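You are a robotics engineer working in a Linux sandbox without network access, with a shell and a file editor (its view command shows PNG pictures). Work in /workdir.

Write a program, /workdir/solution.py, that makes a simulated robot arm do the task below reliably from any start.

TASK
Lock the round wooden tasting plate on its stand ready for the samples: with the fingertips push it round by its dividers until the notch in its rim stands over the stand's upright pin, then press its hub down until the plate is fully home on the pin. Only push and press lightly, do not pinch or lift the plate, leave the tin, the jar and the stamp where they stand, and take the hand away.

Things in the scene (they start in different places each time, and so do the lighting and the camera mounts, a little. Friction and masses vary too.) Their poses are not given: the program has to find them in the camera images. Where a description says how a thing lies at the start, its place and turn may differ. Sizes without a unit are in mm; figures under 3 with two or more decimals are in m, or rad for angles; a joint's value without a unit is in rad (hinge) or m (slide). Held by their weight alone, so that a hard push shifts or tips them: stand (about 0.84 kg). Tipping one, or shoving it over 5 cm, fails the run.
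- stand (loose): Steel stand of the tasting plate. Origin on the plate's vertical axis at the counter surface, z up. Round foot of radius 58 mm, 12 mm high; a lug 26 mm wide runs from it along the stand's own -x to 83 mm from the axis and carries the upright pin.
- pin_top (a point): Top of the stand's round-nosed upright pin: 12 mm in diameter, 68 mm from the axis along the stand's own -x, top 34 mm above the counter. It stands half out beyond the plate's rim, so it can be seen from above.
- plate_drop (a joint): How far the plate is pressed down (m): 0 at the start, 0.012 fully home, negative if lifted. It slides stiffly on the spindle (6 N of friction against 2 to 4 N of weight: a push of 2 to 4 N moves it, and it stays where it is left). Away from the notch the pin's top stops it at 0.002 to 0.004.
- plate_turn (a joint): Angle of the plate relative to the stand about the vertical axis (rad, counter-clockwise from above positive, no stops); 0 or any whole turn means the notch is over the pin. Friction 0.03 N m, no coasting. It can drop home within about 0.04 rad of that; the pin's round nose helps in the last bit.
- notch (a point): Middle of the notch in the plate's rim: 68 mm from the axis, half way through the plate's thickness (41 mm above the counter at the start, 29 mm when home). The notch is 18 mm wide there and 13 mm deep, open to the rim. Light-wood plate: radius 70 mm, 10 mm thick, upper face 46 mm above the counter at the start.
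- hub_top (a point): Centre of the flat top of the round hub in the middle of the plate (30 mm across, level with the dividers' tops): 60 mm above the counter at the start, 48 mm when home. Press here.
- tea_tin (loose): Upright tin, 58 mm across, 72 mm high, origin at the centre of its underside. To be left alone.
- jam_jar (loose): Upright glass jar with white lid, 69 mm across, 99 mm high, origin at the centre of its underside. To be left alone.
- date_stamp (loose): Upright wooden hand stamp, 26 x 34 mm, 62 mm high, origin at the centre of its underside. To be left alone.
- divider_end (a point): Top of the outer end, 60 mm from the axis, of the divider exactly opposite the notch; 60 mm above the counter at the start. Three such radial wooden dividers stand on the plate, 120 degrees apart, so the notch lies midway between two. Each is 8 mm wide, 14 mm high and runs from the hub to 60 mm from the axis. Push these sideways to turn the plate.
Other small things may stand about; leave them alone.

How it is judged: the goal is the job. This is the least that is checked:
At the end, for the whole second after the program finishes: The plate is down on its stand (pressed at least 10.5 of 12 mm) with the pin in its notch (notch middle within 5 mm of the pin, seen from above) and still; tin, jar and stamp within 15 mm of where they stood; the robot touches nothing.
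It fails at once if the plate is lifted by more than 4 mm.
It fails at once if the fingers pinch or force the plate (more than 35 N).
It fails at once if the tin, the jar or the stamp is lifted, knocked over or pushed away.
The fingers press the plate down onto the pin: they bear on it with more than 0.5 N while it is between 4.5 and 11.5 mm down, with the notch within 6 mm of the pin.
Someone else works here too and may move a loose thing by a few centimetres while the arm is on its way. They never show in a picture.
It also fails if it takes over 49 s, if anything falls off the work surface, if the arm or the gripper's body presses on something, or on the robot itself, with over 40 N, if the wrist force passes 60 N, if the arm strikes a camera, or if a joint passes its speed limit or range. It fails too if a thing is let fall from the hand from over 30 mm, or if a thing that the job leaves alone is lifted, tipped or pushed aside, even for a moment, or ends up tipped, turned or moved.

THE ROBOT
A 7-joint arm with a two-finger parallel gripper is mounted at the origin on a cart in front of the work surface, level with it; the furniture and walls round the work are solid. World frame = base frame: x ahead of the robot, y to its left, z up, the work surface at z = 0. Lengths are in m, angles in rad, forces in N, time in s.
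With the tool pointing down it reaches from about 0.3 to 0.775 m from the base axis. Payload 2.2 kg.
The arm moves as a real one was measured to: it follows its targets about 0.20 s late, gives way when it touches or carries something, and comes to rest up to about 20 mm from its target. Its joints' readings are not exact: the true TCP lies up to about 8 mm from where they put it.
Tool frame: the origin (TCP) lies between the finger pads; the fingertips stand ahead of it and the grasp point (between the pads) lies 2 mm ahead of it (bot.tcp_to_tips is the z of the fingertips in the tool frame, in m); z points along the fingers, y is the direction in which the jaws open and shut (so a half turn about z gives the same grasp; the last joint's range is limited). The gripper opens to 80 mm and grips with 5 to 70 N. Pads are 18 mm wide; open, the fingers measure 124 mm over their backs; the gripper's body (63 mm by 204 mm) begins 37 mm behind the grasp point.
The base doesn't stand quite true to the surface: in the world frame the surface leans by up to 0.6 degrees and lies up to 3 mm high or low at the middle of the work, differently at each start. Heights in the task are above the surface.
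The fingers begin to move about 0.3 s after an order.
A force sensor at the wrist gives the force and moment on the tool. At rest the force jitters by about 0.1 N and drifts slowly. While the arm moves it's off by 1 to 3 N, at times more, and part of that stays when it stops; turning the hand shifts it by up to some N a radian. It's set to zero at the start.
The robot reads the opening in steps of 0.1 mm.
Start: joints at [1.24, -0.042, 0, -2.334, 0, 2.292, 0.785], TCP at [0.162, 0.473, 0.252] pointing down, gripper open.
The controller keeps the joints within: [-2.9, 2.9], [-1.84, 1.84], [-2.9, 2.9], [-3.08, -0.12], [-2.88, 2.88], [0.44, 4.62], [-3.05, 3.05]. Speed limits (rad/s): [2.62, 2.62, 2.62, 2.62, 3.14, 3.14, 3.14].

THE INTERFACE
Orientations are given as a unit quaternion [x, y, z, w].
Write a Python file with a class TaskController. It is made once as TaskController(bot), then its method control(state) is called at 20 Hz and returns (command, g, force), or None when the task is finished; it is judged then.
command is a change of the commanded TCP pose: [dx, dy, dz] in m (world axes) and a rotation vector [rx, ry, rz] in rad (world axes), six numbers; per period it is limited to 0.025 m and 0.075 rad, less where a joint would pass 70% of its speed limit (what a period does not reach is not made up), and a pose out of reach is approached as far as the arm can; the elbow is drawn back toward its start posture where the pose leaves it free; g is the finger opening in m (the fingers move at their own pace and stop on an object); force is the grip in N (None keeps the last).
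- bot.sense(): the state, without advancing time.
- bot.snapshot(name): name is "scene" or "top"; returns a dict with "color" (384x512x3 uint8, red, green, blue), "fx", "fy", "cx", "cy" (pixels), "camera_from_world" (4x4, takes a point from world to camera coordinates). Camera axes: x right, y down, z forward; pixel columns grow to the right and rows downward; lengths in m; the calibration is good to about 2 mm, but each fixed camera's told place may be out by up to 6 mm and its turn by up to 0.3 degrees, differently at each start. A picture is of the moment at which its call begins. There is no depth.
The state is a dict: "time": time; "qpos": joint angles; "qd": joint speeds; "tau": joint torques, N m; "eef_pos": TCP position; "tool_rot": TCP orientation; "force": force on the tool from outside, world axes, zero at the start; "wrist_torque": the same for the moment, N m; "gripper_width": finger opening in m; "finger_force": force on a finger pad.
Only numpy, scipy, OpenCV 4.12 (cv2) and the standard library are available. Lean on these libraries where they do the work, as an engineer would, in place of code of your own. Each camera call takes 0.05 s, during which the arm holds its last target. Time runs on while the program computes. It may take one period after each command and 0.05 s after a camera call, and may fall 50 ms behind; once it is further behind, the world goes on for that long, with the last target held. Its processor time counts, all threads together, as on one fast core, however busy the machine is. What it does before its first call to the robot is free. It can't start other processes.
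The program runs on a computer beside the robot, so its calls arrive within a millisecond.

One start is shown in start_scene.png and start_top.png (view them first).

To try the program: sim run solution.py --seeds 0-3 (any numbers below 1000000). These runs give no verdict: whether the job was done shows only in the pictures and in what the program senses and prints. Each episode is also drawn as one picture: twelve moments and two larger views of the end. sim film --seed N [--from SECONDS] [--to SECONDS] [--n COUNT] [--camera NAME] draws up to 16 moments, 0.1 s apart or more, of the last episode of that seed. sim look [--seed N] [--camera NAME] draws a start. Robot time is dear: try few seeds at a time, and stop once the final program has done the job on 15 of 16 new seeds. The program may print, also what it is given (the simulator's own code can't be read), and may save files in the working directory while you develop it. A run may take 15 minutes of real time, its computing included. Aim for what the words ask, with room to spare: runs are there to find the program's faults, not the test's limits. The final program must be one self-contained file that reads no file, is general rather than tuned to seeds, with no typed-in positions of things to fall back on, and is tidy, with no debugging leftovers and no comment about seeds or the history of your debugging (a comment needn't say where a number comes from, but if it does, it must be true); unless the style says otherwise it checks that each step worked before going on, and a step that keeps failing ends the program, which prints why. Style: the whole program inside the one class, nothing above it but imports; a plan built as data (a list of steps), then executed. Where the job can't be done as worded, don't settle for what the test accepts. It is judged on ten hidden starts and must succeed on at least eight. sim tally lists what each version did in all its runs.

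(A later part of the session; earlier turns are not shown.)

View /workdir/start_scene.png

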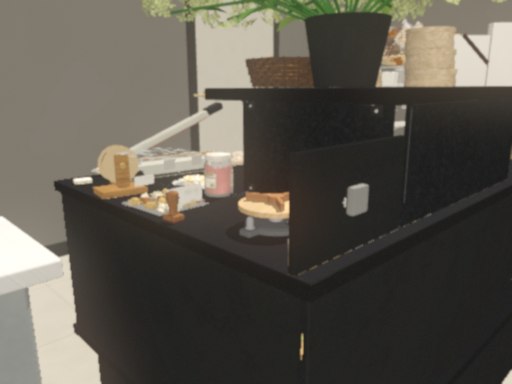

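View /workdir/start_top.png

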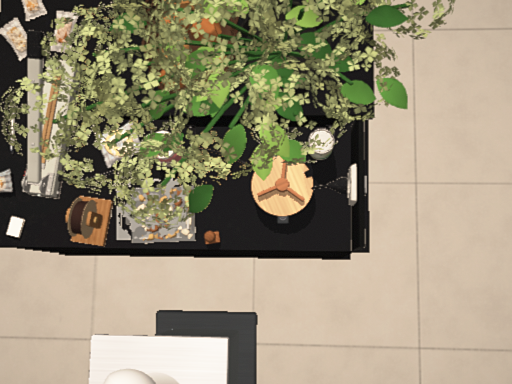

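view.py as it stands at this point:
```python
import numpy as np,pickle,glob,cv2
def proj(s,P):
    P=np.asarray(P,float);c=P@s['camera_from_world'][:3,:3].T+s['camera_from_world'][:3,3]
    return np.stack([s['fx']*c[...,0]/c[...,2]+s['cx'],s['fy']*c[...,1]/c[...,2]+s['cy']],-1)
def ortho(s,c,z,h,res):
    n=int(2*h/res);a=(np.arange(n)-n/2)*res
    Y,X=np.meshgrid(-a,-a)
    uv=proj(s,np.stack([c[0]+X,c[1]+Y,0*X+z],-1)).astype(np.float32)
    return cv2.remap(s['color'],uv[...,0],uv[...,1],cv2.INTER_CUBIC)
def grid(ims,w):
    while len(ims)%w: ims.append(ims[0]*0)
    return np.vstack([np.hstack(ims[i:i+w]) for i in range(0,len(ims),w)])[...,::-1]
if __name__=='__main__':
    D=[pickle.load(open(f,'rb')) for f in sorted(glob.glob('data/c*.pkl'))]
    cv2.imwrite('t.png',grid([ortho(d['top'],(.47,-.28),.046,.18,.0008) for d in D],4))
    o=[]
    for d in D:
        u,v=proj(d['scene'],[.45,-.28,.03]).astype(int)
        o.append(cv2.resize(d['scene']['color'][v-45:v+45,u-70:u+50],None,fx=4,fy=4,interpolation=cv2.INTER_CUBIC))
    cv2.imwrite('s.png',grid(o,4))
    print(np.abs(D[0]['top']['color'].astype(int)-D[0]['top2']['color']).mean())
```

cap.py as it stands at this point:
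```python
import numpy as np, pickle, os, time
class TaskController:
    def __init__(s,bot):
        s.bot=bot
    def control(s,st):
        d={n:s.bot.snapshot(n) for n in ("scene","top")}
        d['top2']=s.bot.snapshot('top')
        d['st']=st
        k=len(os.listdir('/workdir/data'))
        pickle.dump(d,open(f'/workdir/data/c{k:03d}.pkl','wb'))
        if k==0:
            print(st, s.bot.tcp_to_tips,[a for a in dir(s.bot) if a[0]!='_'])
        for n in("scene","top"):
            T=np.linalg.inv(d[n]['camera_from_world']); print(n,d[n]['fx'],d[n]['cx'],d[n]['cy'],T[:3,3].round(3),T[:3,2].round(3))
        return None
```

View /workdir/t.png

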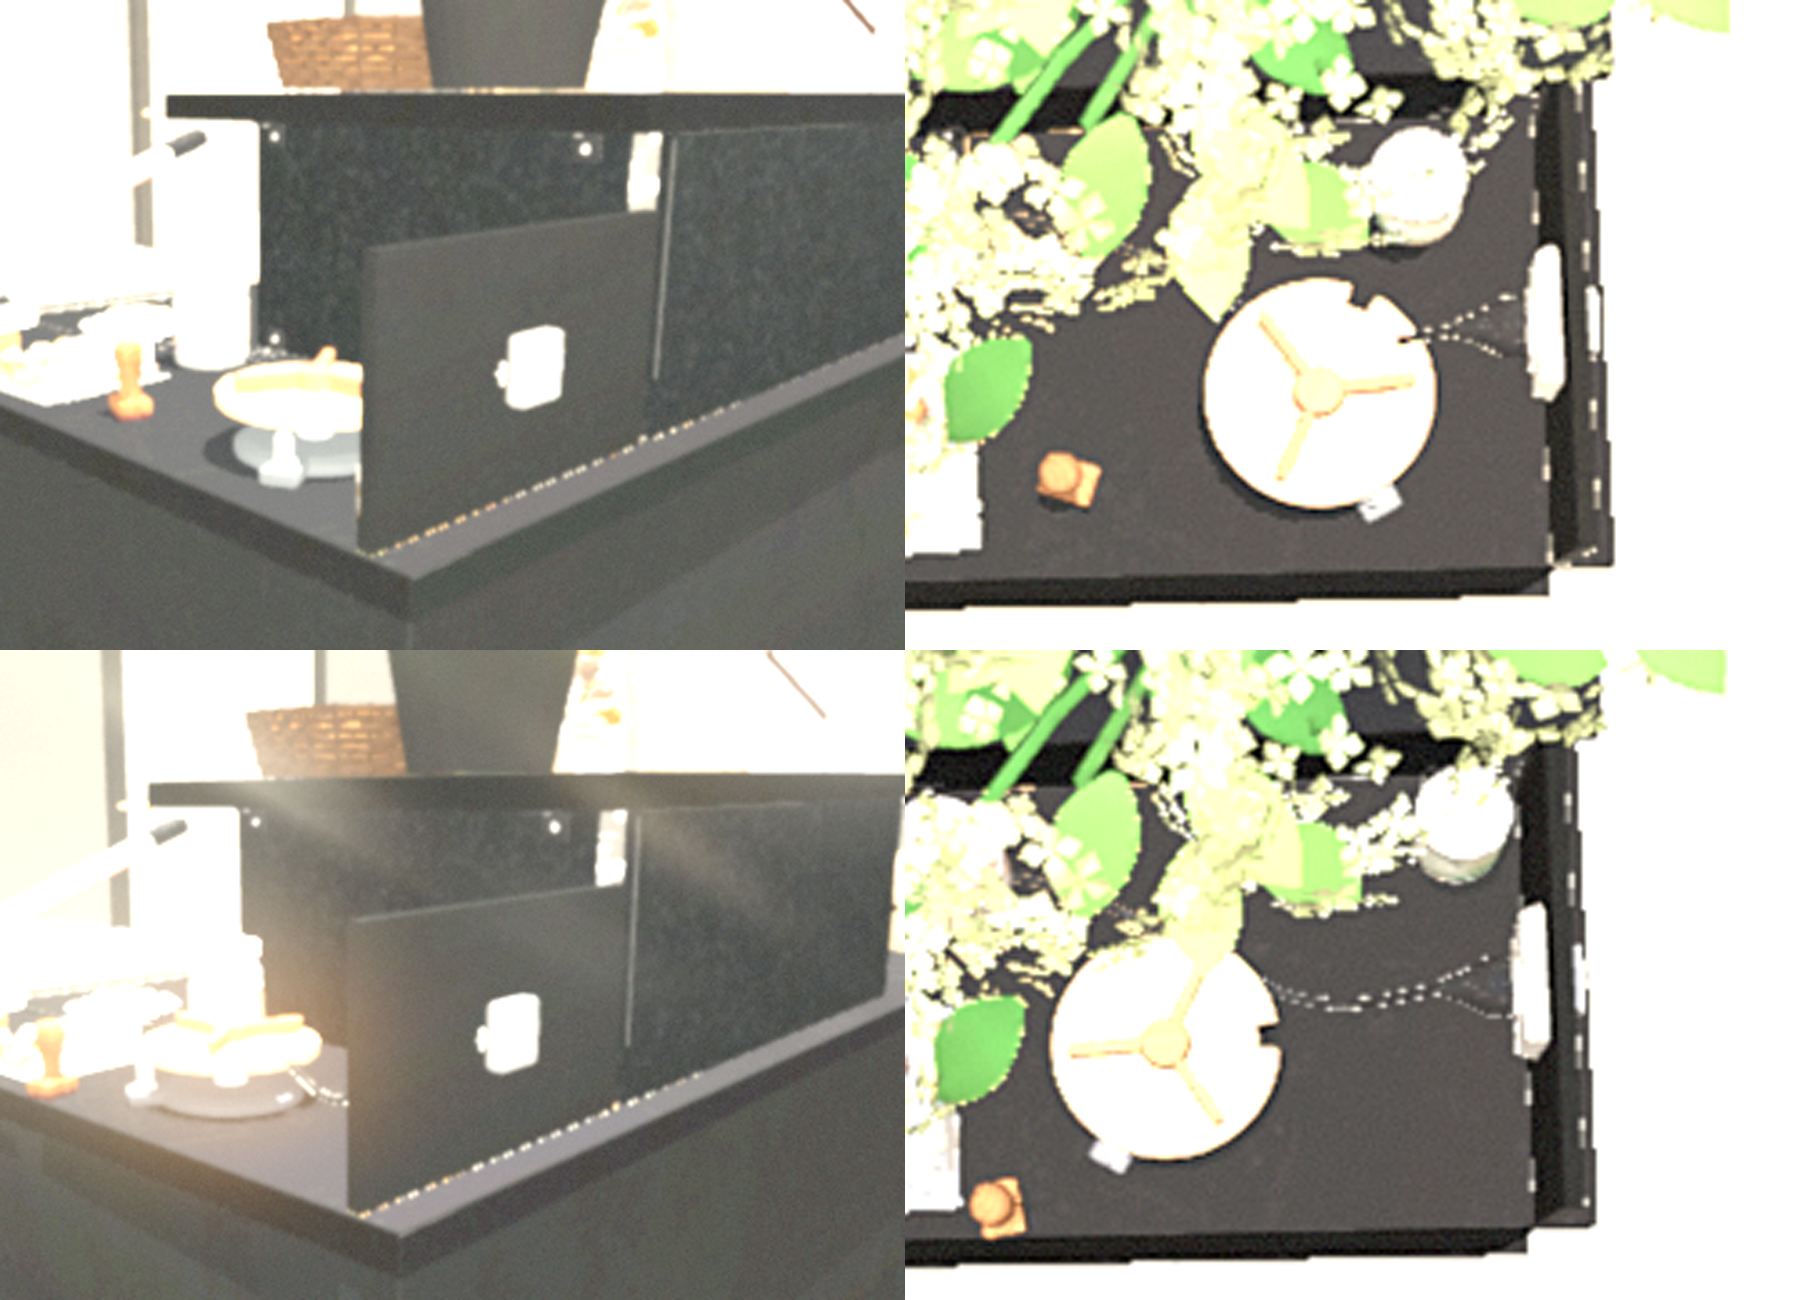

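```bash
cd /workdir; cat > v3.py <<'E'
from view import *
D=[pickle.load(open(f,'rb')) for f in sorted(glob.glob('data/c*.pkl'))]
def ray(s,u,v):
    T=np.linalg.inv(s['camera_from_world']);return T[:3,3],T[:3,:3]@[(u-s['cx'])/s['fx'],(v-s['cy'])/s['fy'],1]
def hit(s,uv,ax,val):
    o,d=ray(s,*uv);return (o+d*(val-o[ax])/d[ax]).round(3)
S=lambda u,v:(u/2.5+150,v/2.5+60);Tp=lambda u,v:((u-905)/3.62+170,v/3.62+90)
s,t=D[0]['scene'],D[0]['top']
p=hit(s,S(372,555),2,0);print('panel bottom',p,hit(s,S(410,575),2,0))
print('top',hit(s,S(372,248),1,p[1]),hit(s,S(655,212),1,p[1]),'box',hit(s,S(535,368),1,p[1]-.01))
print('shelf',hit(s,S(650,95),1,p[1]-.02),hit(s,S(650,120),1,p[1]-.02))
print('top: panel base',hit(t,Tp(1548,565),2,0),hit(t,Tp(1535,200),2,0),'paneltop',hit(t,Tp(1578,560),2,.17),hit(t,Tp(1595,560),2,.17))
print('socket',hit(t,Tp(1530,260),2,.12),hit(t,Tp(1530,390),2,.12),hit(t,Tp(1460,325),2,.09))
print('shelf edge',hit(t,Tp(1600,75),2,.26),hit(t,Tp(950,92),2,.26),hit(t,Tp(950,130),2,0))
print('tin',hit(t,Tp(1418,175),2,.072))
# leaf tip, by several top views
A=[];b=[]
for i,(u,v) in {0:(163,183),1:(622-449,178),3:(1513-1347,163),4:(165,630-449),6:(1063-898,617-449),8:(178,1062-898),10:(1070-898,1068-898),11:(1518-1347,1075-898)}.items():
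    P=np.array([.47-(v-224.5)*.0008,-.28-(u-224.5)*.0008,.046]);o=np.linalg.inv(D[i]['top']['camera_from_world'])[:3,3];d=(P-o)/np.linalg.norm(P-o)
    M=np.eye(3)-np.outer(d,d);A.append(M);b.append(M@o)
print('leaf',np.linalg.lstsq(np.vstack(A),np.hstack(b))[0])
E
python3 v3.py; sim look --seed 0 --camera xx
```

```text
panel bottom [ 0.356 -0.451  0.   ] [ 0.352 -0.481  0.   ]
top [ 0.352 -0.451  0.17 ] [ 0.64  -0.451  0.165] box [ 0.489 -0.461  0.084]
shelf [ 0.586 -0.471  0.244] [ 0.588 -0.471  0.229]
top: panel base [ 0.348 -0.43   0.   ] [ 0.581 -0.432  0.   ] paneltop [ 0.343 -0.431  0.17 ] [ 0.343 -0.441  0.17 ]
socket [ 0.52  -0.417  0.12 ] [ 0.443 -0.413  0.12 ] [ 0.487 -0.376  0.09 ]
shelf edge [ 0.589 -0.444  0.26 ] [ 0.594 -0.103  0.26 ] [ 0.642 -0.054  0.   ]
tin [ 0.583 -0.355  0.072]
leaf [ 0.45451436 -0.25433722  0.35411989]
refused: cameras: scene, top
```

```bash
cd /workdir; cat > cap.py <<'E'
import pickle, zlib
class TaskController:
    def __init__(s,bot):
        s.bot=bot
    def control(s,st):
        d={n:s.bot.snapshot(n) for n in ("scene","top")}
        pickle.dump(d,open(f'/workdir/data/d{zlib.crc32(d["top"]["color"].tobytes())}.pkl','wb'))
        return None
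E
sim run cap.py --seeds 12-35 | tail -1
cat > v4.py <<'E'
from view import *
D=[pickle.load(open(f,'rb')) for f in sorted(glob.glob('data/d*.pkl'))]
cv2.imwrite('t.png',grid([ortho(d['top'],(.49,-.24),.046,.2,.00125) for d in D],6))
E
python3 v4.py
```

View /workdir/t.png

```text
24 run
```

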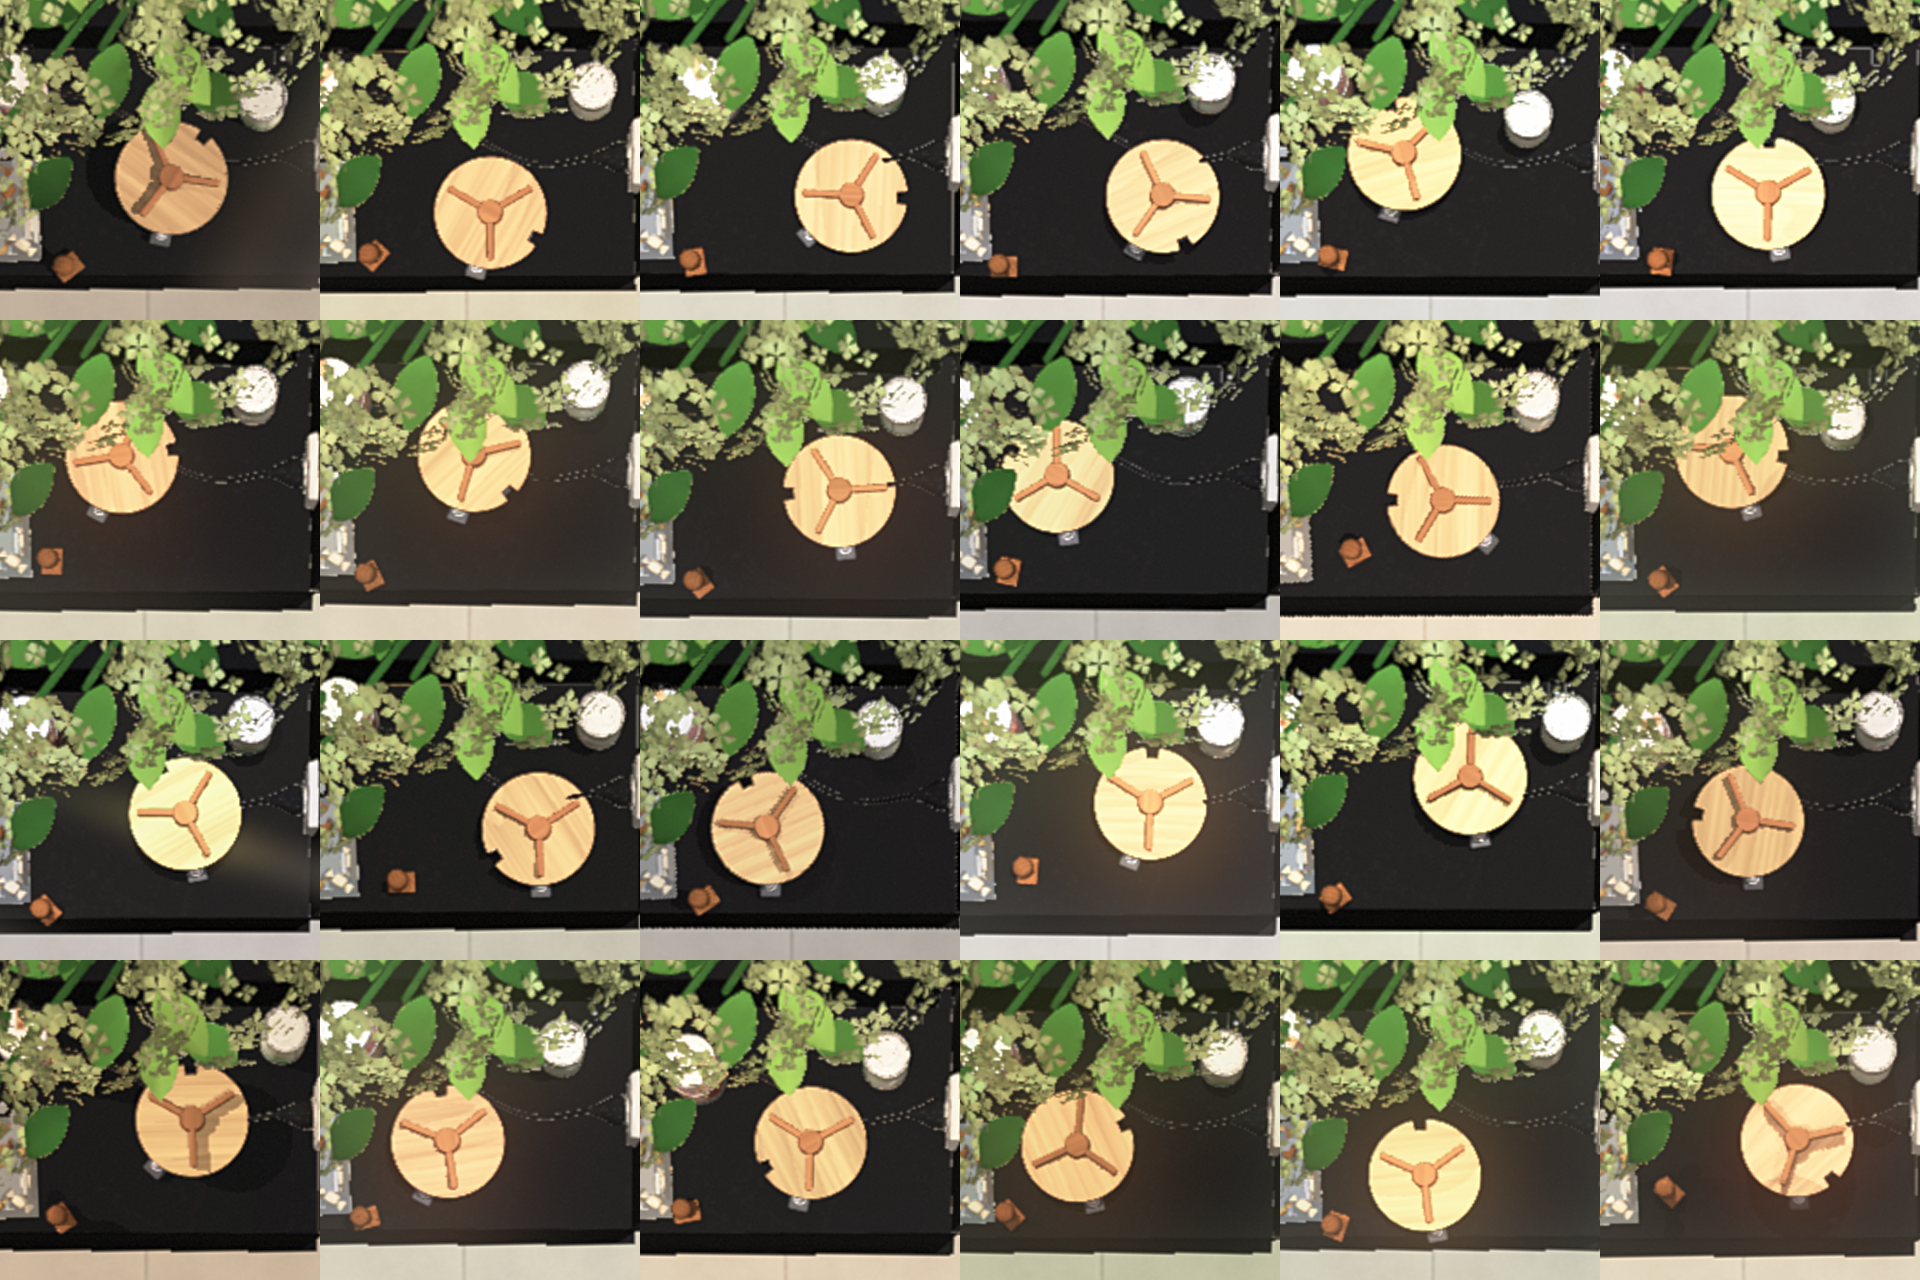

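```bash
cd /workdir; cat > v5.py <<'E'
from view import *
D=[pickle.load(open(f,'rb')) for f in sorted(glob.glob('data/d*.pkl'))]
o=[]
for i,(u,v) in {0:(171,177),4:(123,153),11:(133,133),12:(185,173),23:(197,180)}.items():
    s=D[i]['top'];a,b=proj(s,[.49-(v-160)*.00125,-.24-(u-160)*.00125,.046]).astype(int)
    c=s['color'][b-40:b+45,a-42:a+43];f=c.astype(float);R,G,B=f.transpose(2,0,1)
    g=lambda x:np.repeat(np.clip(x,0,255).astype(np.uint8)[...,None],3,2)
    o+=[cv2.resize(x,None,fx=4,fy=4,interpolation=cv2.INTER_NEAREST) for x in (c,g((R-G)*2+100),g((R-G)/(R+G+20)*600+60),g((R-B)*1.5+30),g(B*2))]
cv2.imwrite('t.png',grid(o,5))
E
python3 v5.py
```

View /workdir/t.png

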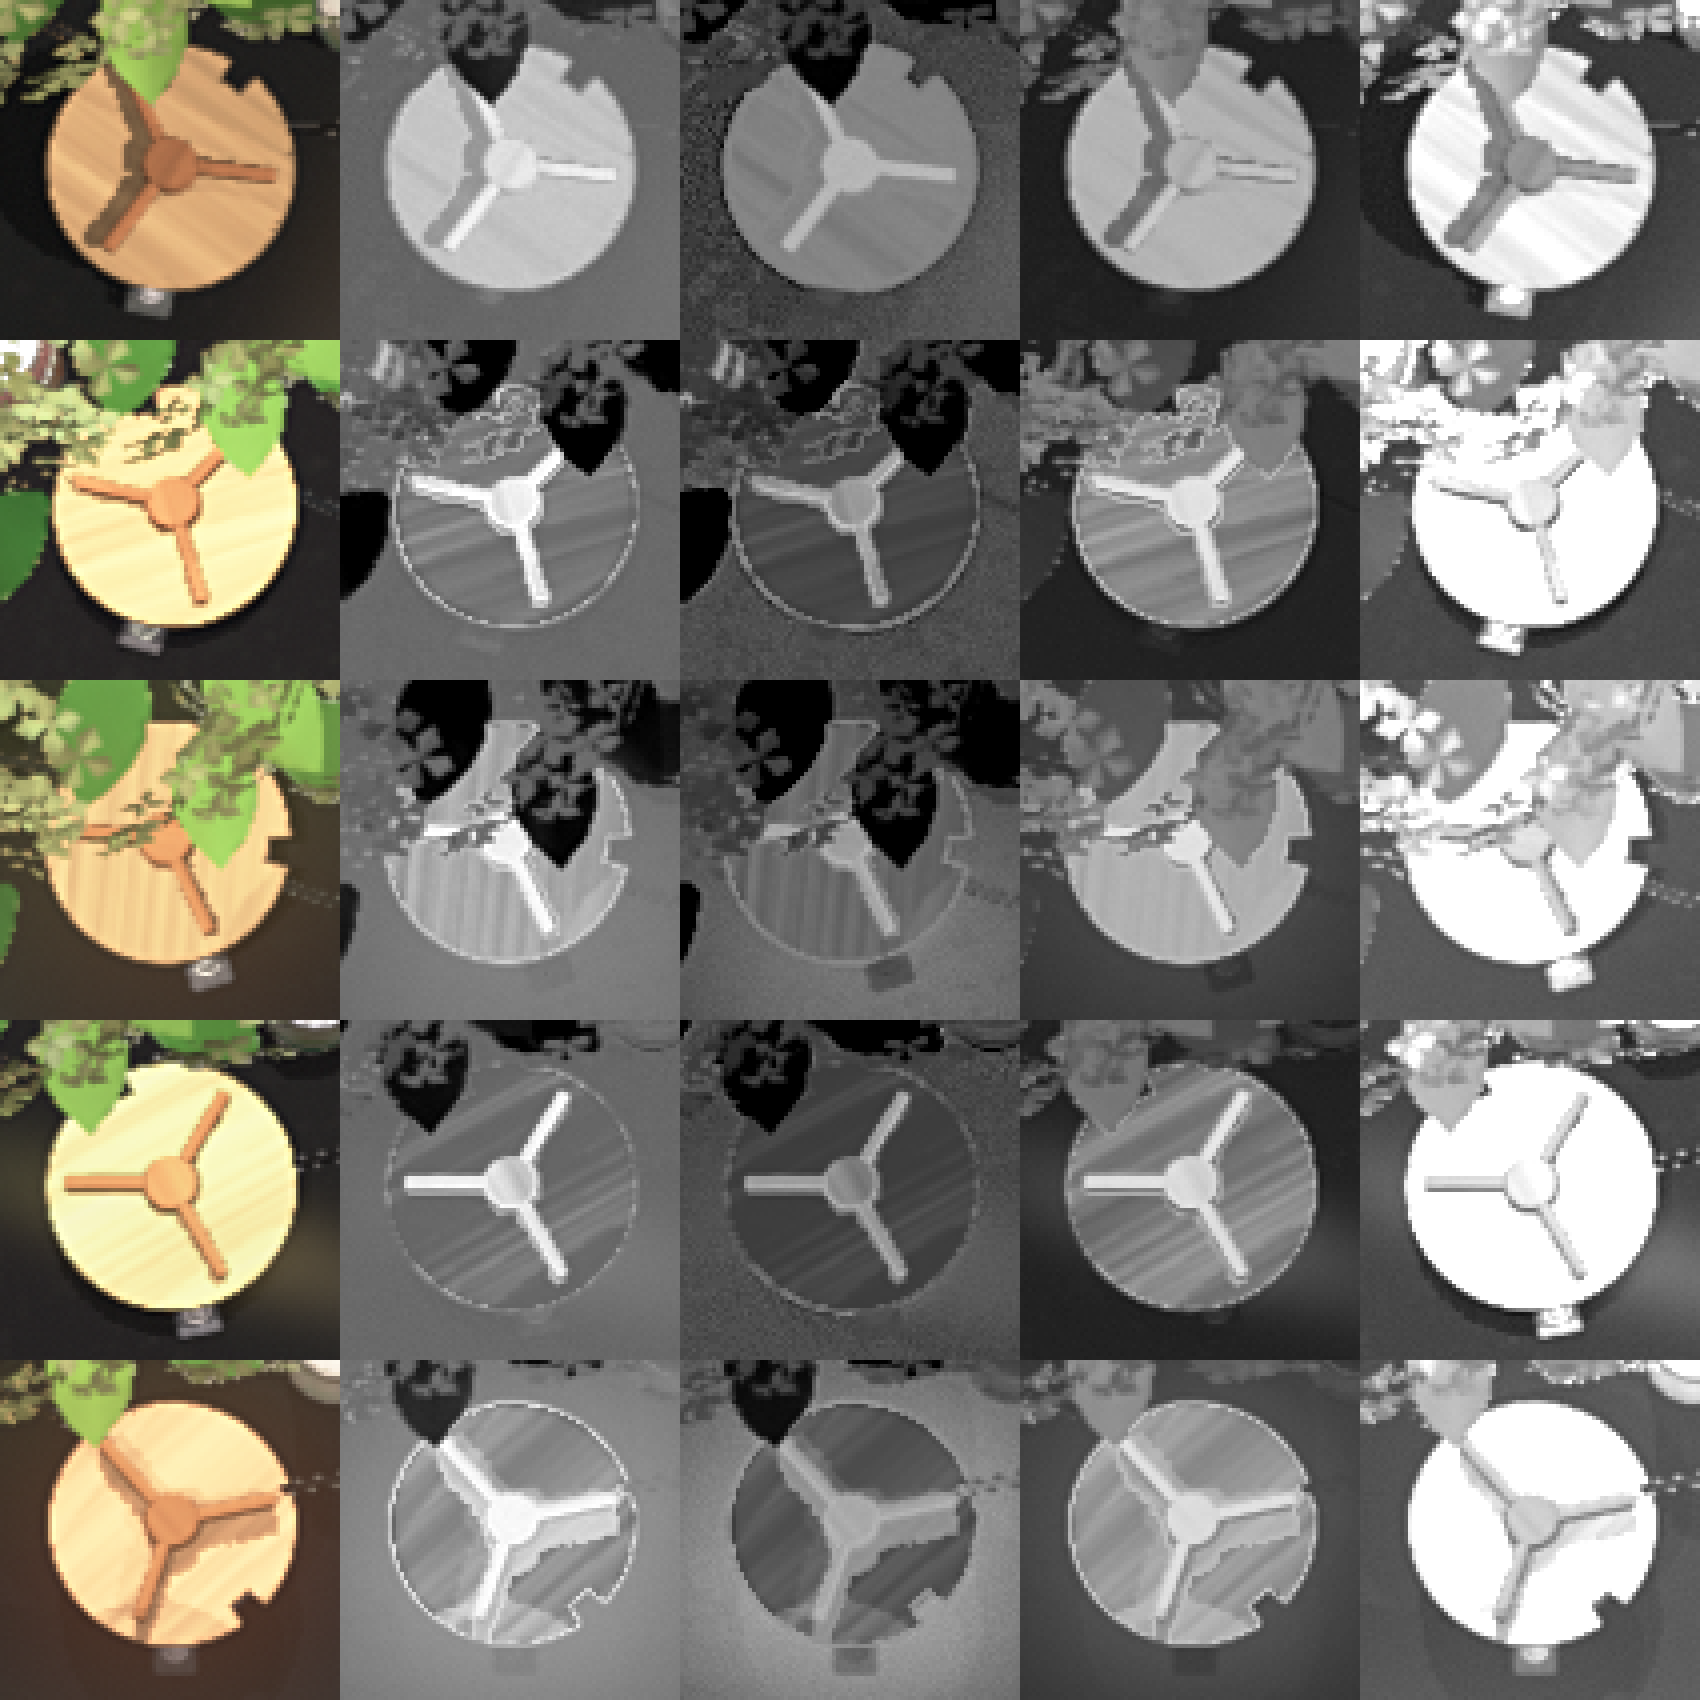

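```bash
cd /workdir; cat > vis.py <<'E'
import cv2
import numpy as np
from scipy.ndimage import gaussian_filter1d
from scipy.optimize import least_squares


class Vis:
    PLATE_RADIUS = 0.070
    FACE_Z = 0.046
    HUB_Z = 0.060
    LUG_Z = 0.012
    DIVIDERS = np.radians([60.0, 180.0, 300.0])

    @staticmethod
    def wrap(angle):
        return (angle + np.pi) % (2 * np.pi) - np.pi

    @staticmethod
    def unit(angle):
        return np.stack([np.cos(angle), np.sin(angle)], -1)

    @staticmethod
    def colours(shot, xy, z):
        """Red, green and blue seen at a 2-D array of points on the level z."""
        pose = shot["camera_from_world"]
        cam = xy @ pose[:3, :2].T + z * pose[:3, 2] + pose[:3, 3]
        u = shot["fx"] * cam[..., 0] / cam[..., 2] + shot["cx"]
        v = shot["fy"] * cam[..., 1] / cam[..., 2] + shot["cy"]
        seen = cv2.remap(shot["color"].astype(np.float32), u.astype(np.float32),
                         v.astype(np.float32), cv2.INTER_LINEAR)
        return np.moveaxis(seen, -1, 0)

    def strips(self, shot, centre, z, angles, along, across):
        """Colours on a radial rectangle at each angle, indexed [colour, angle, along, across]."""
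        out = self.unit(angles)[:, None, None]
        side = self.unit(angles + np.pi / 2)[:, None, None]
        xy = centre + out * along[:, None, None] + side * across[:, None]
        seen = self.colours(shot, xy.reshape(len(angles), -1, 2), z)
        return seen.reshape(3, len(angles), len(along), len(across))

    @staticmethod
    def is_wood(red, green, blue):
        return (red > 120) & (red > green - 3) & (red - blue > 40)

    @staticmethod
    def is_leaf(red, green, blue):
        return (green > red + 2) & (green > blue + 15)

    def find_centre(self, shot):
        """The plate's axis: a wooden disc of the right size, then a circle fitted to its rim."""
        cell = 0.004
        grid = np.stack(np.meshgrid(np.arange(0.25, 0.8, cell), np.arange(-0.55, 0.15, cell),
                                    indexing="ij"), -1)
        seen = self.colours(shot, grid, self.FACE_Z)
        evidence = np.where(self.is_leaf(*seen), 0, np.where(self.is_wood(*seen), 1, -1))
        radius = np.hypot(*np.mgrid[-22:23, -22:23]) * cell
        disc, ring = radius < 0.068, (radius > 0.074) & (radius < 0.088)
        match = cv2.filter2D(evidence.astype(np.float32), -1, disc / disc.sum() - ring / ring.sum())
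        centre = grid.reshape(-1, 2)[match.argmax()]

        angles = np.radians(np.arange(0, 360, 2.0))
        for reach in (0.012, 0.006):
            radii = self.PLATE_RADIUS + np.linspace(-reach, reach, 25)
            seen = self.strips(shot, centre, self.FACE_Z - 0.005, angles, radii, np.zeros(1))[..., 0]
            red = seen[0]
            clean = (self.is_wood(*seen[..., 0]) & (red[:, -1] < 0.5 * red[:, 0])
                     & ~self.is_leaf(*seen).any(1))
            if clean.sum() < 35:
                return None
            red = red[clean]
            filled = np.clip((red - red[:, -1:]) / (red[:, :1] - red[:, -1:]), 0, 1)
            edge = radii[0] + np.trapezoid(filled, radii)
            rim = centre + edge[:, None] * self.unit(angles[clean])
            fit = least_squares(lambda p: np.linalg.norm(rim - p[:2], axis=1) - p[2],
                                [*centre, self.PLATE_RADIUS], loss="cauchy", f_scale=0.0007)
            centre = fit.x[:2]
        self.dbg=dict(r=fit.x[2],n=(np.abs(fit.fun) < 0.0015).sum(),m=match.max())
        if abs(fit.x[2] - self.PLATE_RADIUS) > 0.003 or (np.abs(fit.fun) < 0.0015).sum() < 35:
            return None
        return centre

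    def band_middle(self, profile, across, half_width):
        """Where a bright band of known width lies in a profile, going by its two edges."""
        slope = gaussian_filter1d(profile, 0.0012 / (across[1] - across[0]), order=1)
        edges = []
        for sign in (1, -1):
            weight = np.where(np.abs(across + sign * half_width) < 0.004, sign * slope, 0)
            weight = np.maximum(weight - 0.5 * weight.max(), 0) + 1e-9
            edges.append(np.average(across, weights=weight))
        self.w=edges[1]-edges[0]
        return np.mean(edges)

    def find_pin(self, shot, centre):
        """Direction of the pin, from the grey lug that carries it on the dark counter."""
        angles = np.radians(np.arange(0, 360, 1.0))
        across = np.linspace(-0.021, 0.021, 15)
        red, green, blue = self.strips(shot, centre, self.LUG_Z, angles, np.array([0.077, 0.080]), across)
        grey = np.where(np.maximum(red, green) < 1.35 * blue + 10, blue, 0).mean(1)
        inside = np.percentile(grey[:, np.abs(across) < 0.011], 25, axis=1)
        outside = green.mean(1)[:, np.abs(across) > 0.016].max(1)
        contrast = gaussian_filter1d(inside - outside, 1.0, mode="wrap")
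        self.dbg['con']=contrast.max(); self.dbg['con2']=contrast[np.abs(self.wrap(angles-angles[contrast.argmax()]))>.3].max()
        if contrast.max() < 8:
            return None
        pin = angles[[contrast.argmax()]]
        along, across = np.linspace(0.074, 0.081, 8), np.linspace(-0.022, 0.022, 89)
        for _ in range(2):
            blue = self.strips(shot, centre, self.LUG_Z, pin, along, across)[2, 0]
            level = np.median(blue[:, np.abs(across) < 0.012])
            pin = pin + self.band_middle(np.minimum(blue, level).mean(0), across, 0.013) / along.mean()
        self.dbg['lw']=self.w
        return pin[0]

    def find_notch(self, shot, centre):
        """Direction of the notch: midway between two dividers, where the rim has a gap."""
        angles = np.radians(np.arange(0, 360, 0.5))
        red, green, blue = self.strips(shot, centre, self.HUB_Z - 0.003, angles,
                                       np.linspace(0.024, 0.057, 12), np.linspace(-0.003, 0.003, 3))
        tint = (red - green) / (red + green + 20)
        plain, dark = np.percentile(tint[self.is_wood(red, green, blue)], [50, 95])
        spokes = np.clip((tint - plain) / (dark - plain) - 0.4, 0, 0.6).mean((1, 2))
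        spokes = gaussian_filter1d(spokes.reshape(3, -1).sum(0), 3, mode="wrap")
        options = angles[spokes.argmax()] + self.DIVIDERS

        seen = self.strips(shot, centre, self.FACE_Z, options,
                           np.linspace(0.061, 0.067, 4), np.linspace(-0.005, 0.005, 7))
        wood = self.is_wood(*seen)
        gap = (~wood & ~self.is_leaf(*seen)).mean((1, 2)) * 0.5 - wood.mean((1, 2))
        notch = options[[gap.argmax()]]
        self.dbg['gap']=np.sort(gap).round(2); self.dbg['sp']=spokes.max()
        along, across = np.linspace(0.060, 0.067, 8), np.linspace(-0.016, 0.016, 65)
        by_div=notch[0]
        for _ in range(2):
            seen = self.strips(shot, centre, self.FACE_Z - 0.003, notch, along, across)[:, 0]
            notch = notch + self.band_middle(-seen[0].mean(0), across, 0.009) / along.mean()
        self.dbg['nw']=self.w; self.dbg['dn']=notch[0]-by_div; self.dbg['leaf']=self.is_leaf(*seen).mean()
        return by_div
E
cat > tv.py <<'E'
from view import *
from vis import Vis
import time,sys
V=Vis();o=[]
for i,f in enumerate(sorted(glob.glob(sys.argv[1]))):
    s=pickle.load(open(f,'rb'))['top'];t=time.process_time()
    c=V.find_centre(s)
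    if c is None: print(i,'none');continue
    p=V.find_pin(s,c);n=V.find_notch(s,c);t=time.process_time()-t
    print(i,c.round(3),p and round(np.degrees(p)),round(np.degrees(n))%360,' '.join(f'{k}={np.round(v,4 if abs(np.max(v))<.1 else 1)}' for k,v in V.dbg.items()),round(t,3))
    im=ortho(s,c,.046,.1,.2/300).copy();px=lambda q:(int(150-q[1]*1500),int(150-q[0]*1500))
    cv2.circle(im,(150,150),105,(0,0,255),1);cv2.circle(im,px(V.unit(n)*.064),3,(255,0,255),-1)
    if p is not None: cv2.circle(im,px(V.unit(p)*.09),3,(0,255,255),-1)
    o.append(im)
cv2.imwrite('t.png',grid(o,6))
E
python3 tv.py 'data/*.pkl'
```

View /workdir/t.png

```text
0 [ 0.456 -0.29 ] 208 335 r=0.0707 n=166 m=1.899999976158142 con=76.30000305175781 con2=1.7000000476837158 lw=0.0251 gap=[-1.  -1.   0.5] sp=1.4 nw=0.0147 dn=-0.0019 leaf=0.0 0.015
1 [ 0.43  -0.289] 186 253 r=0.071 n=166 m=2.0 con=88.69999694824219 con2=0.4000000059604645 lw=0.0248 gap=[-1.  -1.   0.5] sp=1.4 nw=0.0141 dn=-0.0118 leaf=0.0 0.014
2 [ 0.504 -0.253] 146 53 r=0.0712 n=117 m=1.600000023841858 con=86.0999984741211 con2=-0.699999988079071 lw=0.0252 gap=[-1.  -1.  -0.5] sp=1.1 nw=0.0189 dn=0.0311 leaf=0.0423 0.013
3 [ 0.45  -0.253] 171 20 r=0.0713 n=165 m=1.899999976158142 con=87.4000015258789 con2=-0.699999988079071 lw=0.0248 gap=[-1.  -1.   0.5] sp=1.4 nw=0.0142 dn=-0.0143 leaf=0.0 0.013
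4 [ 0.477 -0.254] 151 0 r=0.0706 n=137 m=1.7000000476837158 con=99.19999694824219 con2=10.5 lw=0.0248 gap=[-1.   -1.    0.09] sp=1.3 nw=0.0125 dn=-0.0173 leaf=0.6 0.013
5 [ 0.486 -0.276] 178 233 r=0.0705 n=145 m=1.7999999523162842 con=86.5 con2=-1.100000023841858 lw=0.0241 gap=[-1.  -1.   0.5] sp=1.2 nw=0.0145 dn=-0.0016 leaf=0.0 0.012
6 [ 0.458 -0.211] 180 136 r=0.0708 n=155 m=1.7999999523162842 con=63.900001525878906 con2=-8.100000381469727 lw=0.0242 gap=[-1.  -1.   0.5] sp=1.4 nw=0.0151 dn=0.0066 leaf=0.0 0.012
7 [ 0.468 -0.212] 150 274 r=0.0708 n=131 m=1.7999999523162842 con=85.4000015258789 con2=4.800000190734863 lw=0.0244 gap=[-1.  -1.   0.5] sp=1.2 nw=0.0152 dn=-0.0121 leaf=0.0 0.011
8 [ 0.471 -0.27 ] 178 102 r=0.071 n=151 m=1.899999976158142 con=91.19999694824219 con2=1.0 lw=0.025 gap=[-1.  -0.5  0.5] sp=1.4 nw=0.0142 dn=-0.0029 leaf=0.0 0.011
9 [ 0.501 -0.254] 206 161 r=0.0709 n=150 m=1.7999999523162842 con=71.5 con2=1.0 lw=0.0257 gap=[-1.  -0.4  0.4] sp=1.4 nw=0.0139 dn=0.0193 leaf=0.0 0.011
10 [ 0.455 -0.248] 173 356 r=0.0708 n=156 m=1.899999976158142 con=67.80000305175781 con2=-7.800000190734863 lw=0.0247 gap=[-1.  -1.   0.5] sp=1.4 nw=0.0152 dn=-0.0032 leaf=0.0827 0.011
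11 [ 0.484 -0.288] 132 214 r=0.0707 n=129 m=1.7000000476837158 con=76.0999984741211 con2=0.4000000059604645 lw=0.0254 gap=[-1.  -1.   0.5] sp=1.4 nw=0.0145 dn=-0.005 leaf=0.0 0.01
12 [ 0.469 -0.254] 169 322 r=0.0709 n=138 m=1.7000000476837158 con=61.29999923706055 con2=4.800000190734863 lw=0.0263 gap=[-1.  -1.   0.5] sp=1.1 nw=0.015 dn=-0.0026 leaf=0.0 0.011
13 [ 0.425 -0.252] 165 240 r=0.0706 n=167 m=2.0 con=87.4000015258789 con2=1.2999999523162842 lw=0.025 gap=[-1.  -1.   0.5] sp=1.5 nw=0.0151 dn=-0.0009 leaf=0.0 0.01
14 [ 0.447 -0.303] 130 268 r=0.0709 n=161 m=2.0 con=94.30000305175781 con2=0.10000000149011612 lw=0.0245 gap=[-1.  -1.   0.5] sp=1.4 nw=0.0151 dn=-0.0015 leaf=0.0 0.011
15 [ 0.446 -0.293] 151 206 r=0.0711 n=166 m=2.0 con=61.900001525878906 con2=4.599999904632568 lw=0.0255 gap=[-1.  -1.   0.5] sp=1.4 nw=0.0142 dn=-0.0157 leaf=0.0 0.011
16 [ 0.499 -0.194] 164 17 r=0.0712 n=101 m=1.5 con=82.0999984741211 con2=-0.20000000298023224 lw=0.0246 gap=[-1.   -1.    0.07] sp=1.1 nw=0.0151 dn=-0.0088 leaf=0.6 0.012
17 [ 0.45  -0.249] 190 359 r=0.071 n=142 m=1.7999999523162842 con=101.5 con2=3.5 lw=0.0252 gap=[-1.  -1.   0.4] sp=1.4 nw=0.0137 dn=-0.0099 leaf=0.4 0.011
18 [ 0.52  -0.191] 152 280 r=0.0704 n=107 m=1.399999976158142 con=62.70000076293945 con2=-4.800000190734863 lw=0.0248 gap=[-1.   0.   0.4] sp=1.0 nw=0.015 dn=-0.0166 leaf=0.0 0.011
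19 [ 0.522 -0.232] 162 224 r=0.071 n=104 m=1.399999976158142 con=71.69999694824219 con2=-11.0 lw=0.0245 gap=[-1.  -0.5  0.5] sp=1.0 nw=0.0151 dn=-0.004 leaf=0.0 0.011
20 [ 0.478 -0.288] 186 93 r=0.0705 n=142 m=1.7999999523162842 con=81.0 con2=-6.300000190734863 lw=0.0245 gap=[-1.  -1.   0.5] sp=1.5 nw=0.0151 dn=0.0035 leaf=0.0 0.012
21 [ 0.496 -0.161] 188 60 r=0.0708 n=84 m=1.399999976158142 con=101.5 con2=-0.10000000149011612 lw=0.0247 gap=[-1.   0.   0.3] sp=1.3 nw=0.0159 dn=0.0136 leaf=0.0308 0.013
22 [ 0.465 -0.243] 229 88 r=0.0709 n=154 m=1.899999976158142 con=70.5999984741211 con2=-0.6000000238418579 lw=0.025 gap=[-1.  -1.   0.5] sp=1.5 nw=0.0144 dn=0.0062 leaf=0.0 0.012
23 [ 0.527 -0.204] 197 266 r=0.0707 n=102 m=1.2999999523162842 con=64.30000305175781 con2=-13.0 lw=0.0247 gap=[-1.   0.   0.4] sp=0.8 nw=0.0154 dn=-0.0193 leaf=0.0 0.011
24 [ 0.474 -0.271] 191 28 r=0.0706 n=150 m=1.7999999523162842 con=74.30000305175781 con2=-2.5 lw=0.0248 gap=[-1.   -1.    0.02] sp=1.3 nw=0.0114 dn=-0.0207 leaf=0.7 0.011
25 [ 0.455 -0.312] 182 123 r=0.0709 n=164 m=2.0 con=82.80000305175781 con2=0.4000000059604645 lw=0.0247 gap=[-1.  -1.   0.5] sp=1.4 nw=0.0146 dn=0.0135 leaf=0.0 0.011
26 [ 0.456 -0.199] 181 24 r=0.0708 n=148 m=1.899999976158142 con=78.5 con2=5.099999904632568 lw=0.0257 gap=[-1.  -1.   0.5] sp=1.4 nw=0.0156 dn=0.004 leaf=0.0 0.01
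27 [ 0.487 -0.277] 158 357 r=0.0706 n=140 m=1.7999999523162842 con=76.9000015258789 con2=-13.899999618530273 lw=0.0241 gap=[-1.  -1.   0.5] sp=1.4 nw=0.0146 dn=0.0132 leaf=0.0 0.011
28 [ 0.519 -0.277] 189 59 r=0.0713 n=124 m=1.600000023841858 con=92.5999984741211 con2=-1.5 lw=0.025 gap=[-1. -1.  0.] sp=1.3 nw=0.0218 dn=-0.0483 leaf=0.8 0.012
29 [ 0.465 -0.224] 184 82 r=0.0703 n=147 m=1.7999999523162842 con=53.20000076293945 con2=-1.2999999523162842 lw=0.0248 gap=[-1.  -1.   0.5] sp=1.4 nw=0.0155 dn=0.0055 leaf=0.0 0.011
30 [ 0.491 -0.28 ] 139 2 r=0.071 n=132 m=1.7999999523162842 con=66.4000015258789 con2=-0.30000001192092896 lw=0.0255 gap=[-1.  -1.   0.5] sp=1.3 nw=0.0151 dn=-0.004 leaf=0.0019 0.011
31 [ 0.464 -0.199] 153 8 r=0.071 n=146 m=1.7999999523162842 con=51.099998474121094 con2=-6.5 lw=0.0249 gap=[-1.  -1.   0.4] sp=1.5 nw=0.0157 dn=0.004 leaf=0.0 0.011
32 [ 0.463 -0.253] 167 119 r=0.0705 n=152 m=1.899999976158142 con=80.9000015258789 con2=-0.4000000059604645 lw=0.0246 gap=[-1.  -1.   0.5] sp=1.4 nw=0.015 dn=-0.0005 leaf=0.0 0.011
33 [ 0.459 -0.186] 195 294 r=0.0704 n=123 m=1.7000000476837158 con=37.400001525878906 con2=-11.399999618530273 lw=0.025 gap=[-1.  -1.   0.5] sp=1.3 nw=0.0151 dn=-0.0034 leaf=0.0 0.01
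34 [ 0.422 -0.22 ] 191 6 r=0.0704 n=166 m=2.0 con=48.0 con2=-14.5 lw=0.0248 gap=[-1.  -1.   0.5] sp=1.5 nw=0.0154 dn=-0.0059 leaf=0.0 0.01
35 [ 0.466 -0.286] 182 222 r=0.0706 n=152 m=1.899999976158142 con=14.899999618530273 con2=-50.29999923706055 lw=0.0246 gap=[-1.  -1.   0.4] sp=1.5 nw=0.0145 dn=-0.0103 leaf=0.0 0.011
```

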